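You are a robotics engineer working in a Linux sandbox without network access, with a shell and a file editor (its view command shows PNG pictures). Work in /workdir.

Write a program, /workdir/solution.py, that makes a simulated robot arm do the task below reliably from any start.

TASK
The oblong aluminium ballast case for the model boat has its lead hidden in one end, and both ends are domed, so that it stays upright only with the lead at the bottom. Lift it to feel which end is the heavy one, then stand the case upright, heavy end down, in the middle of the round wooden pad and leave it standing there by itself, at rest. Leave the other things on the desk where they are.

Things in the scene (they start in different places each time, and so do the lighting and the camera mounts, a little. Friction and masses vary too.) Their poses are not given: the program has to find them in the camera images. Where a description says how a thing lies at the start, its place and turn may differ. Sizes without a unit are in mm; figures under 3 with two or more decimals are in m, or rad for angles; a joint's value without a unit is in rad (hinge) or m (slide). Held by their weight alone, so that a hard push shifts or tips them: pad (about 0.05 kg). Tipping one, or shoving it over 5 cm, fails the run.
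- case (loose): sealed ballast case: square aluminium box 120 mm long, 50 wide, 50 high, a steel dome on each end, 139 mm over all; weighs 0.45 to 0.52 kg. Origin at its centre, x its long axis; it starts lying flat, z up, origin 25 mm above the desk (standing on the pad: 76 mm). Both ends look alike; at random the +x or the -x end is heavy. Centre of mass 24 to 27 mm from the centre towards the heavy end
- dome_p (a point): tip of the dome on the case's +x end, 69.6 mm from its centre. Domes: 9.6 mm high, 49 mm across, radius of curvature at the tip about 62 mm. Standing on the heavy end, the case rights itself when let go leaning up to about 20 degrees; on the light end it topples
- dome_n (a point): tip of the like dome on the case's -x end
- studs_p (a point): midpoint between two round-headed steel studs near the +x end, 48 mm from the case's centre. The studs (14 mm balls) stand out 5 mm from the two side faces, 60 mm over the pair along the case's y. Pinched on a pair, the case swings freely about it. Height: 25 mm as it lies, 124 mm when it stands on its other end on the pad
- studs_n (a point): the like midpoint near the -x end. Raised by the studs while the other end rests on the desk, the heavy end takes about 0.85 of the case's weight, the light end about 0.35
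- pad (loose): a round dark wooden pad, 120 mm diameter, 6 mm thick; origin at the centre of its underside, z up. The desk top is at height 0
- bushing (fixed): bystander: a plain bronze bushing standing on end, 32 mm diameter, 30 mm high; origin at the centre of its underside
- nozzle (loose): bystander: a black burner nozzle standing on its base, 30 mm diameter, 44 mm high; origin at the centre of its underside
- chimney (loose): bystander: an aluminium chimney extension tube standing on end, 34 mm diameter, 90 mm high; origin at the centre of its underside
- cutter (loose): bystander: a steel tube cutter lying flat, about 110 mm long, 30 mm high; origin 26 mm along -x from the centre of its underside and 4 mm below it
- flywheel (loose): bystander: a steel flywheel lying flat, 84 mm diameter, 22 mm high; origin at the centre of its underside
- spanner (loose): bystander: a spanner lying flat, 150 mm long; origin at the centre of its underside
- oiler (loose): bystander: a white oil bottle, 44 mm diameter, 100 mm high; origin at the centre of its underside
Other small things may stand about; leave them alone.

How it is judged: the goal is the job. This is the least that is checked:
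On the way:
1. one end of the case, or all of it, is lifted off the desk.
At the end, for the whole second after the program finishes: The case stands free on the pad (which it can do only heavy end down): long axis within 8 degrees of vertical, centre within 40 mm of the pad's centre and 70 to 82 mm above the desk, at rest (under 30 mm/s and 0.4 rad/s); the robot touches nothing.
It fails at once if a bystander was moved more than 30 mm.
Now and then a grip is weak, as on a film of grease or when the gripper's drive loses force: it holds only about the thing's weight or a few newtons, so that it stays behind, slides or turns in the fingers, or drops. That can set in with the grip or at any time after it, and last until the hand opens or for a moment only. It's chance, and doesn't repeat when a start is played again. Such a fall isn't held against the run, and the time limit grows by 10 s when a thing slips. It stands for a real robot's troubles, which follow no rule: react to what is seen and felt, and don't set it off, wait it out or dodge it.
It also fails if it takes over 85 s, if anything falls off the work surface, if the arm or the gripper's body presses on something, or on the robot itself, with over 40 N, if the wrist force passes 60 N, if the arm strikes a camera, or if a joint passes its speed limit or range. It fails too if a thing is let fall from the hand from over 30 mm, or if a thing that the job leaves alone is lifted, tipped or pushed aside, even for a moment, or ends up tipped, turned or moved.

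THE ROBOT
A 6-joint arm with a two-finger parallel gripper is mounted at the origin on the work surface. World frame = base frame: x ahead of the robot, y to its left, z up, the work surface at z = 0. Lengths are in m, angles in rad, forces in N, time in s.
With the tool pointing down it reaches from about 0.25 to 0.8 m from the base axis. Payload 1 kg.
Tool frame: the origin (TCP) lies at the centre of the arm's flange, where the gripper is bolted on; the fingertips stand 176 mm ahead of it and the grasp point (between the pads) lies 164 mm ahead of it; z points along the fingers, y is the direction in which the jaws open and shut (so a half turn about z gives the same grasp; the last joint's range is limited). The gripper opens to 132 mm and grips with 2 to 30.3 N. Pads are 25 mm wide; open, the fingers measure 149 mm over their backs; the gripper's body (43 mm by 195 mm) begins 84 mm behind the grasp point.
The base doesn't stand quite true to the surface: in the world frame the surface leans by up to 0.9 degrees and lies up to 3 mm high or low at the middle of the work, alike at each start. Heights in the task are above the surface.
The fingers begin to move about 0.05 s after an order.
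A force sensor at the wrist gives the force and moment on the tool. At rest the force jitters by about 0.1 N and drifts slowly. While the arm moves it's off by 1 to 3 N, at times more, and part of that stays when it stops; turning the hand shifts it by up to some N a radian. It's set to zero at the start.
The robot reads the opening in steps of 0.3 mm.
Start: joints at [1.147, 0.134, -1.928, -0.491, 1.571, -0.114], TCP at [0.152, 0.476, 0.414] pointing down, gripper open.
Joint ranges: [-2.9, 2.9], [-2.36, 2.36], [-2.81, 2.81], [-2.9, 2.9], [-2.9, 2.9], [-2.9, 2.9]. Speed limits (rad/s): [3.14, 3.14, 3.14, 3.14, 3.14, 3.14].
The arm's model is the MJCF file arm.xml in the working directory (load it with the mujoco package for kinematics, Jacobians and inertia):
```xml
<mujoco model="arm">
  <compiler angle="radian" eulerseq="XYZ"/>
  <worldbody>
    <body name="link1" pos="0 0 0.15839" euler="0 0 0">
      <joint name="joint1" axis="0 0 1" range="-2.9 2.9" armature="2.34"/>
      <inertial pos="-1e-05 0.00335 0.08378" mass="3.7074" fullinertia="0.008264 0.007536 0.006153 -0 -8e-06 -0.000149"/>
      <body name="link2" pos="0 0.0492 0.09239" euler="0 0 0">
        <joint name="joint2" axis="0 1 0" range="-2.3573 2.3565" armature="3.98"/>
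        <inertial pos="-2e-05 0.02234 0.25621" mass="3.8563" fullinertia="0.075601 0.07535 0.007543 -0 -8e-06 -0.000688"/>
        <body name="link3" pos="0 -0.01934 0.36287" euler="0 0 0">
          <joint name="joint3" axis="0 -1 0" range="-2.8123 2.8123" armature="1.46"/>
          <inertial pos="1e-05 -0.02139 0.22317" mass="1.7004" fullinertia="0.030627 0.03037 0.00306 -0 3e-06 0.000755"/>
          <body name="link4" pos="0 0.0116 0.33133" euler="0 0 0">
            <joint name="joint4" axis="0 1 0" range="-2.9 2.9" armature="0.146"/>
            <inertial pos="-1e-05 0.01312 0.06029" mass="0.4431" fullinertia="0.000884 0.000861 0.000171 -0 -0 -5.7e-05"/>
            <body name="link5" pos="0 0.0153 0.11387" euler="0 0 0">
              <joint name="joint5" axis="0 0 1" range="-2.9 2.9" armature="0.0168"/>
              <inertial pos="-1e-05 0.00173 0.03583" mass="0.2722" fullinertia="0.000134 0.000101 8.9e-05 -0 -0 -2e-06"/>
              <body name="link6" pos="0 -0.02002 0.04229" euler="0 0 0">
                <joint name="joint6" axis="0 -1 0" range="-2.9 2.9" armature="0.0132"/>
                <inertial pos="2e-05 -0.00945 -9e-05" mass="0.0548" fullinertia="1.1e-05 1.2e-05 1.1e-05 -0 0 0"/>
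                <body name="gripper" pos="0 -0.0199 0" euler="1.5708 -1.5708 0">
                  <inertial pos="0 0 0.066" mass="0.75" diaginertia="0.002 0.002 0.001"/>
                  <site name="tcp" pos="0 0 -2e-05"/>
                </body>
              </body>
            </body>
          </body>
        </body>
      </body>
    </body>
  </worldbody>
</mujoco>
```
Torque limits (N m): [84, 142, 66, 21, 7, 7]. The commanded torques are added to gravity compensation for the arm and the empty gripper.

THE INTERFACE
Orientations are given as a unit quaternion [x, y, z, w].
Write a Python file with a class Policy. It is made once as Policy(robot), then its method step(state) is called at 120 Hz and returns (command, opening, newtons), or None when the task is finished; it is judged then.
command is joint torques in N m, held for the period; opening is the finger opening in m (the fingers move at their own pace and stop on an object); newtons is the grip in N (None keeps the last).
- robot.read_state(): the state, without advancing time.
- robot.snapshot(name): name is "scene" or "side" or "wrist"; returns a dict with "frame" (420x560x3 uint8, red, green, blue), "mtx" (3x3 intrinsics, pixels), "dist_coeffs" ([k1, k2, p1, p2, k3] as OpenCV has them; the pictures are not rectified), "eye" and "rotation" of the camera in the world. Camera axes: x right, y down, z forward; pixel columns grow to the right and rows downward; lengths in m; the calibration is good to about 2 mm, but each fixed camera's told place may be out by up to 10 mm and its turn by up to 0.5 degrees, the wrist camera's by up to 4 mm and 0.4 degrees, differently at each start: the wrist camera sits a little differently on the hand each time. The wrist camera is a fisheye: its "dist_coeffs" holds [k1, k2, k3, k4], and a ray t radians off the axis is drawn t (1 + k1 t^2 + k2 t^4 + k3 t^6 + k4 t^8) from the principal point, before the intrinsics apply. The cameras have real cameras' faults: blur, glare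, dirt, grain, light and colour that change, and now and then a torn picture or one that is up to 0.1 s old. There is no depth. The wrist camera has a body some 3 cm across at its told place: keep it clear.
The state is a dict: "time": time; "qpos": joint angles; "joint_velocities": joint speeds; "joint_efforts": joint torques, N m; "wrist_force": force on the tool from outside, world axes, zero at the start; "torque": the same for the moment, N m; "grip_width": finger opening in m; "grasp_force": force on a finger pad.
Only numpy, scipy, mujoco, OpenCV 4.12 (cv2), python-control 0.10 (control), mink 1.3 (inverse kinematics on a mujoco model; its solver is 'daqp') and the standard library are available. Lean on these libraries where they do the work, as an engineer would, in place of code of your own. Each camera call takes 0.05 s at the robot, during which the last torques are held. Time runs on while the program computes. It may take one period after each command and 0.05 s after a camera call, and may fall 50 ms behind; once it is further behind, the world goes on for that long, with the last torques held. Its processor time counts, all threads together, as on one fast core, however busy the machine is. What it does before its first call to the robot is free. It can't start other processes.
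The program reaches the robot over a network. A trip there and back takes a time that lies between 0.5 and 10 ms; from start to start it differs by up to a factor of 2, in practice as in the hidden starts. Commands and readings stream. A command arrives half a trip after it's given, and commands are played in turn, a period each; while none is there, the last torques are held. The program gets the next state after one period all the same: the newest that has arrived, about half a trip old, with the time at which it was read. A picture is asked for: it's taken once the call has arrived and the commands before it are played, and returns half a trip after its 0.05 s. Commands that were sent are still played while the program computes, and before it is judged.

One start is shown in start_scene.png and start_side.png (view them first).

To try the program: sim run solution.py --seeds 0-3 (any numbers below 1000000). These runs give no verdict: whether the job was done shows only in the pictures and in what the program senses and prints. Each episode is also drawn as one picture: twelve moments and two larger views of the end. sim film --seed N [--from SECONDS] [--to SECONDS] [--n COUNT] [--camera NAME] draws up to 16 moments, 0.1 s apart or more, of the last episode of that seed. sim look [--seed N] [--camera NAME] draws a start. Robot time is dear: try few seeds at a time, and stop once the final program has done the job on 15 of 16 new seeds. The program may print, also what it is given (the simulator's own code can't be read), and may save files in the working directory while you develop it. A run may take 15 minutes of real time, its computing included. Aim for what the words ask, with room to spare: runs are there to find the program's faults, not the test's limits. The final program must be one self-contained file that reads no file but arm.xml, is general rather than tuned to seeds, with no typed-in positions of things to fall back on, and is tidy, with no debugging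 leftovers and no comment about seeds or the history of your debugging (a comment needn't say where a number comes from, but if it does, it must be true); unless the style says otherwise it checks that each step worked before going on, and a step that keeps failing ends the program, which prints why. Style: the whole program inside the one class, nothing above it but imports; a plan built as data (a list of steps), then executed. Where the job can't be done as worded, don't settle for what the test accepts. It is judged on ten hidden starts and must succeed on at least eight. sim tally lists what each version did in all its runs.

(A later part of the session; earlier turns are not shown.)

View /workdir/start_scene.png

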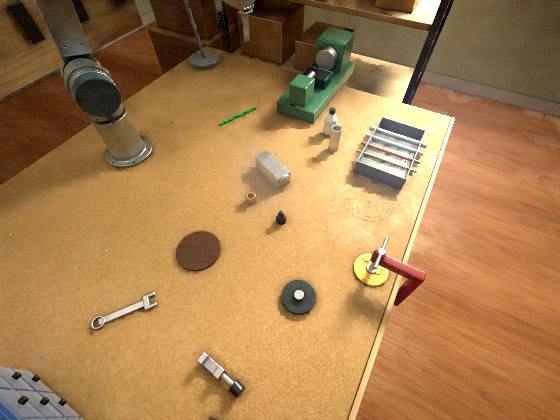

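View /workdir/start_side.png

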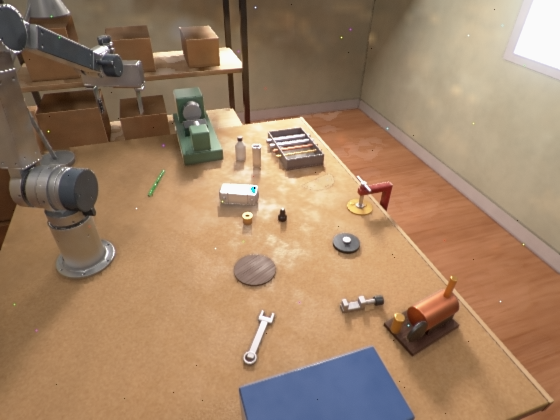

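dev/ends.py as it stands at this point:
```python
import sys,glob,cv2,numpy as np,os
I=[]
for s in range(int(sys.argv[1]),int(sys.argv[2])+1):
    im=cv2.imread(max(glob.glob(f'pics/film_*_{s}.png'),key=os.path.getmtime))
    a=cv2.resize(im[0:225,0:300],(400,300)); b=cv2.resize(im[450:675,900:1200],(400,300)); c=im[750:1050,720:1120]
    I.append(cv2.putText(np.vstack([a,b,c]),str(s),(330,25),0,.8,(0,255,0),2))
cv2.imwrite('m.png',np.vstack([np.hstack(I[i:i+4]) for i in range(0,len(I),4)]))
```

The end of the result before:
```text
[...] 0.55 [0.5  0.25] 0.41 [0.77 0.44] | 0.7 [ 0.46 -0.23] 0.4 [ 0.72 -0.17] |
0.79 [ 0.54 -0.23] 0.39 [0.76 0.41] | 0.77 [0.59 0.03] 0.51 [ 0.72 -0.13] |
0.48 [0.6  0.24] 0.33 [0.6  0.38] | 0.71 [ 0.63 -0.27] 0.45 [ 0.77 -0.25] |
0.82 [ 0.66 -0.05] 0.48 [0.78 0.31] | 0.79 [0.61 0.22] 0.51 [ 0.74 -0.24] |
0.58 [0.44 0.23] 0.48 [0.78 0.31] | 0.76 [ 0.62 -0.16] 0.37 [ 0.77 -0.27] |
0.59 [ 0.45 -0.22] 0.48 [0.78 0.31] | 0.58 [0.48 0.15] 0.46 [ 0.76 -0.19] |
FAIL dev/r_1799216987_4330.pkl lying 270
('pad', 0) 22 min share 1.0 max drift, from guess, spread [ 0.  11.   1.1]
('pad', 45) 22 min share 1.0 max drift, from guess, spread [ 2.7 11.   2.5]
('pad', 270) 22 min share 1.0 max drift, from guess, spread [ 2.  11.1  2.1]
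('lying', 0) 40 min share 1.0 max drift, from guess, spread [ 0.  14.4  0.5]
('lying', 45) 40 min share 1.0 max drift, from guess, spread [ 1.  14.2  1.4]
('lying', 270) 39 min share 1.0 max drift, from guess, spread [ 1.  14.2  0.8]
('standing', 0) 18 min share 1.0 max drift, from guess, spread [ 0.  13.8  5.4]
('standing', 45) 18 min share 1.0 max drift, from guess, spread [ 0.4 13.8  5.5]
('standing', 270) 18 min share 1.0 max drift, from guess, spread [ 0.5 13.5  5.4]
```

```bash
cd /workdir && awk 'length>120{print FILENAME": "FNR}' solution.py; md5sum solution.py; sim run solution.py --seeds 600-607 | grep -v drawn; python dev/ends.py 600 607
```

View /workdir/m.png

```text
62febf37c3efbf7c07fb120bc5c0cf96  solution.py
seed 600: ran (48.21 s)
  peaks (forces smoothed over 0.04 s; joint_speed as a share of its limit): {'wrist_N': 5.49, 'joint_speed': 0.68}
  printed:
     19.0 s: this end takes 0.85 of the weight
     26.0 s: this end takes 0.36 of the weight
     46.9 s: the top is 3.9 mm off the pad's middle and sways by 0.9 mm
     46.9 s: done
seed 601: ran (40.33 s)
  peaks (forces smoothed over 0.04 s; joint_speed as a share of its limit): {'wrist_N': 5.43, 'joint_speed': 0.68}
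  printed:
     18.6 s: this end takes 0.36 of the weight
     39.0 s: the top is 4.8 mm off the pad's middle and sways by 1.2 mm
     39.0 s: done
seed 602: ran (37.47 s)
  peaks (forces smoothed over 0.04 s; joint_speed as a share of its limit): {'wrist_N': 5.19, 'joint_speed': 0.68}
  printed:
     18.6 s: this end takes 0.37 of the weight
     36.2 s: the top is 1.2 mm off the pad's middle and sways by 0.4 mm
     36.2 s: done
seed 603: ran (45.54 s)
  peaks (forces smoothed over 0.04 s; joint_speed as a share of its limit): {'wrist_N': 5.72, 'joint_speed': 0.72}
  printed:
     19.2 s: this end takes 0.89 of the weight
     26.3 s: this end takes 0.24 of the weight
     44.2 s: the top is 3.0 mm off the pad's middle and sways by 2.1 mm
     44.2 s: done
seed 604: ran (38.0 s)
  peaks (forces smoothed over 0.04 s; joint_speed as a share of its limit): {'wrist_N': 5.91, 'joint_speed': 0.7}
  printed:
     17.9 s: this end takes 0.29 of the weight
     36.7 s: the top is 4.3 mm off the pad's middle and sways by 0.8 mm
     36.7 s: done
seed 605: ran (47.78 s)
  peaks (forces smoothed over 0.04 s; joint_speed as a share of its limit): {'wrist_N': 6.28, 'joint_speed': 0.64}
  printed:
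     19.4 s: this end takes 0.82 of the weight
     26.5 s: this end takes 0.28 of the weight
     46.5 s: the top is 4.3 mm off the pad's middle and sways by 2.0 mm
     46.5 s: done
seed 606: ran (38.18 s)
  peaks (forces smoothed over 0.04 s; joint_speed as a share of its limit): {'wrist_N': 5.34, 'joint_speed': 0.77}
  printed:
     18.5 s: this end takes 0.38 of the weight
     36.9 s: the top is 6.0 mm off the pad's middle and sways by 2.6 mm
     36.9 s: done
seed 607: ran (37.96 s)
  peaks (forces smoothed over 0.04 s; joint_speed as a share of its limit): {'wrist_N': 5.13, 'joint_speed': 0.67}
  printed:
     17.8 s: this end takes 0.35 of the weight
     36.6 s: the top is 5.3 mm off the pad's middle and sways by 2.6 mm
     36.6 s: done
8 run
```

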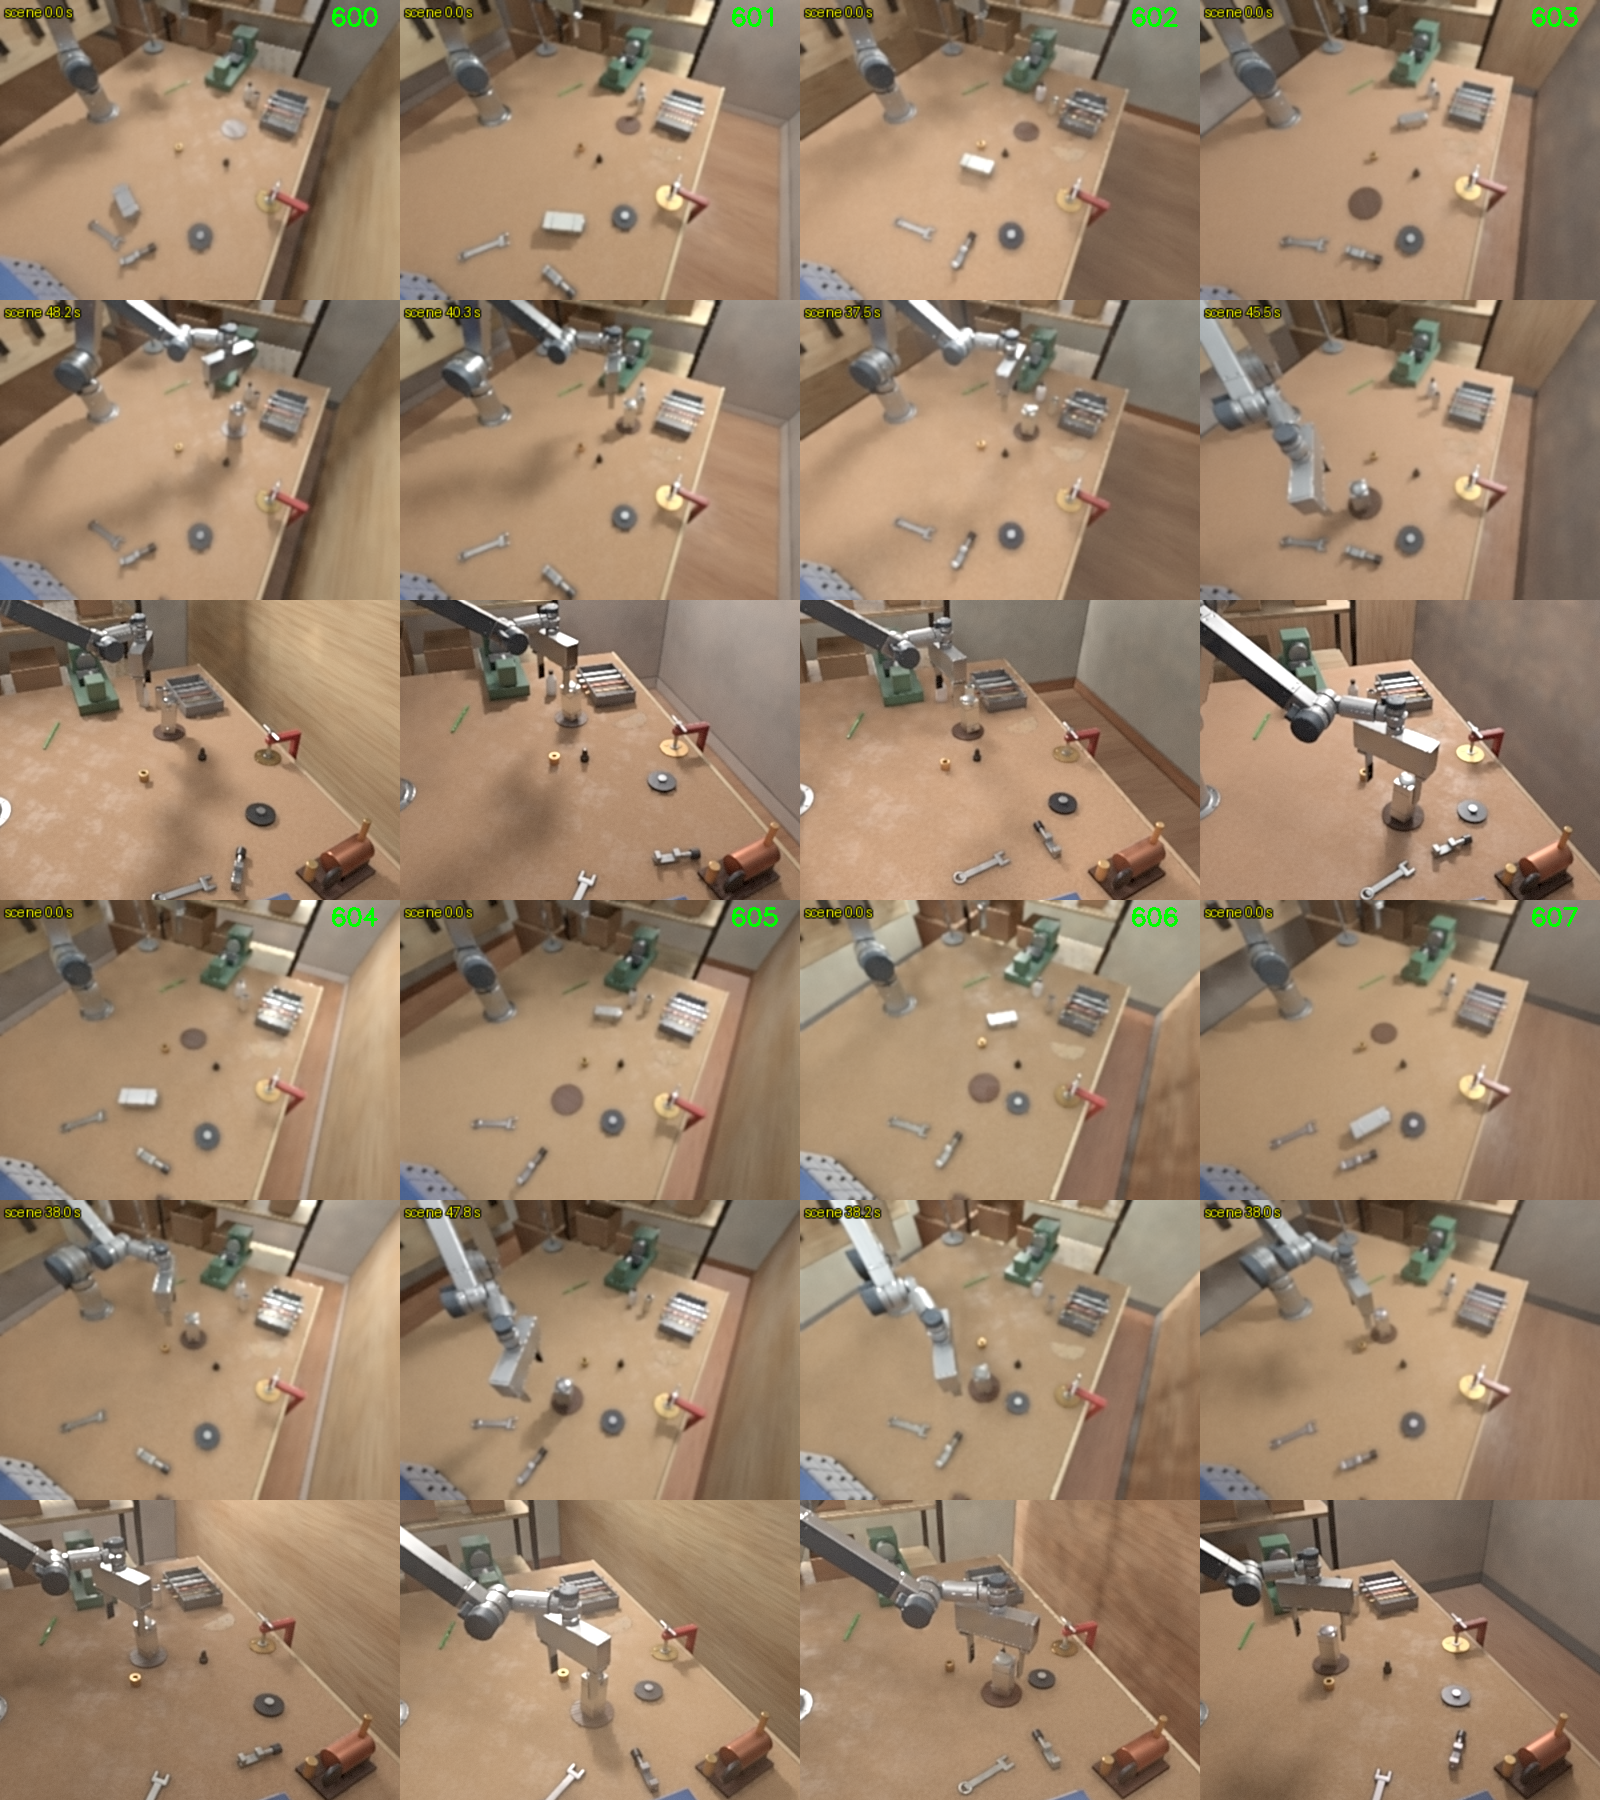

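```bash
cd /workdir && sim run solution.py --seeds 608-615 | grep -v drawn; python dev/ends.py 608 615; sim tally solution.py | tail -30; md5sum solution.py
```

View /workdir/m.png

```text
seed 608: ran (44.53 s)
  peaks (forces smoothed over 0.04 s; joint_speed as a share of its limit): {'wrist_N': 5.34, 'joint_speed': 0.68}
  printed:
      7.5 s: step 'measure' failed: the 'lying' outline does not fit the pictures
     25.8 s: this end takes 0.30 of the weight
     43.2 s: the top is 4.6 mm off the pad's middle and sways by 2.2 mm
     43.2 s: done
seed 609: ran (46.2 s)
  peaks (forces smoothed over 0.04 s; joint_speed as a share of its limit): {'wrist_N': 5.31, 'joint_speed': 0.65}
  printed:
     18.5 s: this end takes 0.90 of the weight
     25.2 s: this end takes 0.37 of the weight
     44.9 s: the top is 4.4 mm off the pad's middle and sways by 1.7 mm
     44.9 s: done
seed 610: ran (50.33 s)
  peaks (forces smoothed over 0.04 s; joint_speed as a share of its limit): {'wrist_N': 6.41, 'joint_speed': 0.7}
  printed:
     18.7 s: this end takes 0.33 of the weight
     20.6 s: step 'raise' failed: the studs slipped out
     24.0 s: the case seems to be lying at [ 0.541 -0.093]
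     30.9 s: this end takes 0.40 of the weight
     49.0 s: the top is 3.6 mm off the pad's middle and sways by 0.6 mm
     49.0 s: done
seed 611: ran (49.41 s)
  peaks (forces smoothed over 0.04 s; joint_speed as a share of its limit): {'wrist_N': 6.48, 'joint_speed': 0.7}
  printed:
     18.4 s: step 'weigh' failed: the studs slipped out
     21.2 s: the case seems to be lying at [ 0.488 -0.2  ]
     28.1 s: this end takes 0.24 of the weight
     48.1 s: the top is 7.1 mm off the pad's middle and sways by 0.7 mm
     48.1 s: done
seed 612: ran (47.75 s)
  peaks (forces smoothed over 0.04 s; joint_speed as a share of its limit): {'wrist_N': 6.48, 'joint_speed': 0.69}
  printed:
     19.5 s: this end takes 0.81 of the weight
     26.6 s: this end takes 0.34 of the weight
     46.4 s: the top is 4.8 mm off the pad's middle and sways by 2.2 mm
     46.4 s: done
seed 613: ran (43.88 s)
  peaks (forces smoothed over 0.04 s; joint_speed as a share of its limit): {'wrist_N': 5.35, 'joint_speed': 0.78}
  printed:
     18.3 s: this end takes 0.80 of the weight
     25.4 s: this end takes 0.26 of the weight
     42.6 s: the top is 4.8 mm off the pad's middle and sways by 2.3 mm
     42.6 s: done
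seed 614: ran (44.28 s)
  peaks (forces smoothed over 0.04 s; joint_speed as a share of its limit): {'wrist_N': 6.9, 'joint_speed': 0.63}
  printed:
     19.1 s: this end takes 0.88 of the weight
     26.1 s: this end takes 0.27 of the weight
     43.0 s: the top is 3.7 mm off the pad's middle and sways by 0.2 mm
     43.0 s: done
seed 615: ran (57.19 s)
  peaks (forces smoothed over 0.04 s; joint_speed as a share of its limit): {'wrist_N': 5.14, 'joint_speed': 0.72}
  printed:
     19.0 s: step 'weigh' failed: the studs slipped out
     21.8 s: the case seems to be lying at [ 0.529 -0.25 ]
     28.6 s: this end takes 0.89 of the weight
     35.6 s: this end takes 0.34 of the weight
     55.9 s: the top is 4.6 mm off the pad's middle and sways by 0.7 mm
     55.9 s: done
8 run
versions 1-13: 35 runs
version 14, dev/t.py: 2 runs, on seeds 103-104; peak wrist force 7 N, highest fall 0 mm, largest shift of a thing to be left alone 539 mm
version 15, solution.py: 8 runs, on seeds 200-207; peak wrist force 7 N, highest fall 0 mm, largest shift of a thing to be left alone 608 mm
version 16, dev/ts.py: 1 runs, on seeds 204; peak wrist force 1 N, highest fall 0 mm, largest shift of a thing to be left alone 0 mm
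version 17, solution.py: 8 runs, on seeds 300-307; peak wrist force 7 N, highest fall 1 mm, largest shift of a thing to be left alone 567 mm
version 18, dev/ts.py: 1 runs, on seeds 305; peak wrist force 1 N, highest fall 0 mm, largest shift of a thing to be left alone 0 mm
version 19, solution.py: 9 runs, on seeds 305,400-407; peak wrist force 9 N, highest fall 0 mm, largest shift of a thing to be left alone 604 mm
version 20, dev/ti.py: 1 runs, on seeds 15; peak wrist force 6 N, highest fall 44 mm, largest shift of a thing to be left alone 342 mm
version 21, dev/ti.py: 1 runs, on seeds 5; peak wrist force 6 N, highest fall 30 mm, largest shift of a thing to be left alone 464 mm
version 22, solution.py: 8 runs, on seeds 500-507; peak wrist force 8 N, highest fall 0 mm, largest shift of a thing to be left alone 594 mm
version 23, dev/ts.py: 1 runs, on seeds 506; peak wrist force 1 N, highest fall 0 mm, largest shift of a thing to be left alone 0 mm
version 24, solution.py: 1 runs, on seeds 506; peak wrist force 6 N, highest fall 0 mm, largest shift of a thing to be left alone 381 mm
version 25, solution.py as it stands: 16 runs, on seeds 600-615; peak wrist force 7 N, highest fall 0 mm, largest shift of a thing to be left alone 570 mm
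62febf37c3efbf7c07fb120bc5c0cf96  solution.py
```

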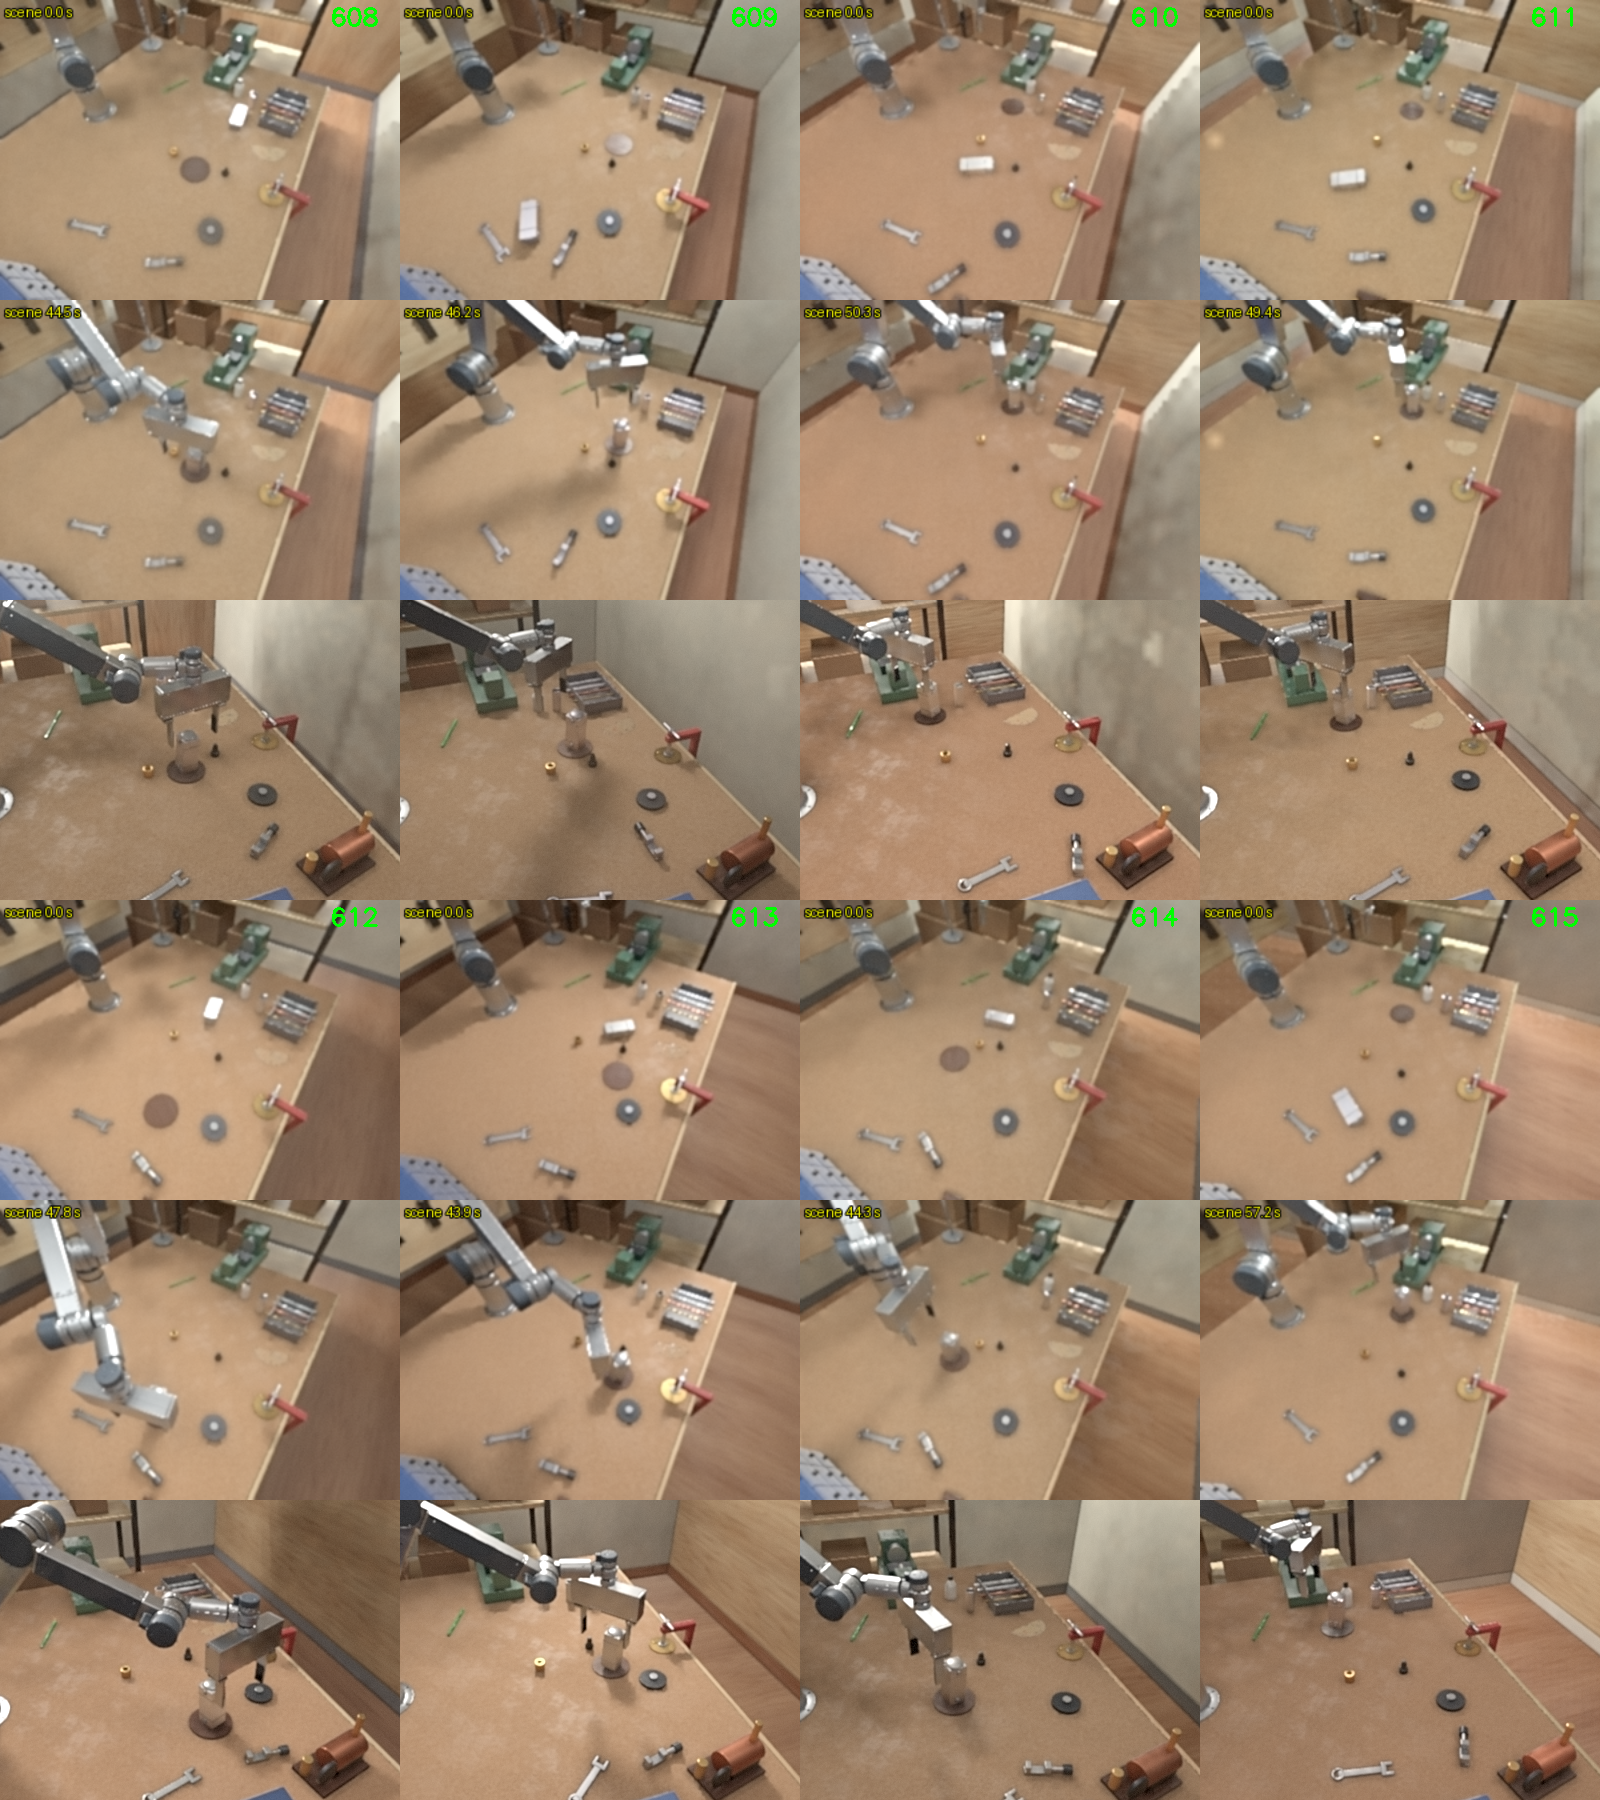

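```bash
cd /workdir && cat > dev/tl.py <<'EOF'
exec(open('dev/all.py').read().split("out={}")[0])
for tag,seed,light,told in (('6431',15,-1,342),('8605',5,-1,464),('7751',506,1,381),('2682',103,1,539)):
    sh=[aug(v,0) for v in pickle.load(open(glob.glob(f'dev/r_*_{tag}.pkl')[0],'rb'))[0]]
    pad=run(p.search(sh[:3],'pad',p.AREA))[1]; c=run(p.search(sh[:3],'lying',p.AREA))[1]
    ax=p.turn(p.facing_out(c))[:,0]*light
    d={n:round(1e3*np.linalg.norm(np.r_[pad[:2]-c[:2]-s*ax, .0756+s-.025])) for n,s in (('light dome',.0696),('centre',0),('heavy dome',-.0696))}
    print(seed,'tally',told,d)
EOF
python dev/tl.py; sim tally | head -20
```

```text
15 tally 342 {'light dome': 357, 'centre': 277, 'heavy dome': 212}
5 tally 464 {'light dome': 430, 'centre': 434, 'heavy dome': 461}
506 tally 381 {'light dome': 398, 'centre': 373, 'heavy dome': 372}
103 tally 539 {'light dome': 444, 'centre': 485, 'heavy dome': 541}
versions 1-13: 35 runs
version 14, dev/t.py: 2 runs, on seeds 103-104; peak wrist force 7 N, highest fall 0 mm, largest shift of a thing to be left alone 539 mm
version 15, solution.py: 8 runs, on seeds 200-207; peak wrist force 7 N, highest fall 0 mm, largest shift of a thing to be left alone 608 mm
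version 16, dev/ts.py: 1 runs, on seeds 204; peak wrist force 1 N, highest fall 0 mm, largest shift of a thing to be left alone 0 mm
version 17, solution.py: 8 runs, on seeds 300-307; peak wrist force 7 N, highest fall 1 mm, largest shift of a thing to be left alone 567 mm
version 18, dev/ts.py: 1 runs, on seeds 305; peak wrist force 1 N, highest fall 0 mm, largest shift of a thing to be left alone 0 mm
version 19, solution.py: 9 runs, on seeds 305,400-407; peak wrist force 9 N, highest fall 0 mm, largest shift of a thing to be left alone 604 mm
version 20, dev/ti.py: 1 runs, on seeds 15; peak wrist force 6 N, highest fall 44 mm, largest shift of a thing to be left alone 342 mm
version 21, dev/ti.py: 1 runs, on seeds 5; peak wrist force 6 N, highest fall 30 mm, largest shift of a thing to be left alone 464 mm
version 22, solution.py: 8 runs, on seeds 500-507; peak wrist force 8 N, highest fall 0 mm, largest shift of a thing to be left alone 594 mm
version 23, dev/ts.py: 1 runs, on seeds 506; peak wrist force 1 N, highest fall 0 mm, largest shift of a thing to be left alone 0 mm
version 24, solution.py: 1 runs, on seeds 506; peak wrist force 6 N, highest fall 0 mm, largest shift of a thing to be left alone 381 mm
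version 25, solution.py as it stands: 16 runs, on seeds 600-615; peak wrist force 7 N, highest fall 0 mm, largest shift of a thing to be left alone 570 mm
```

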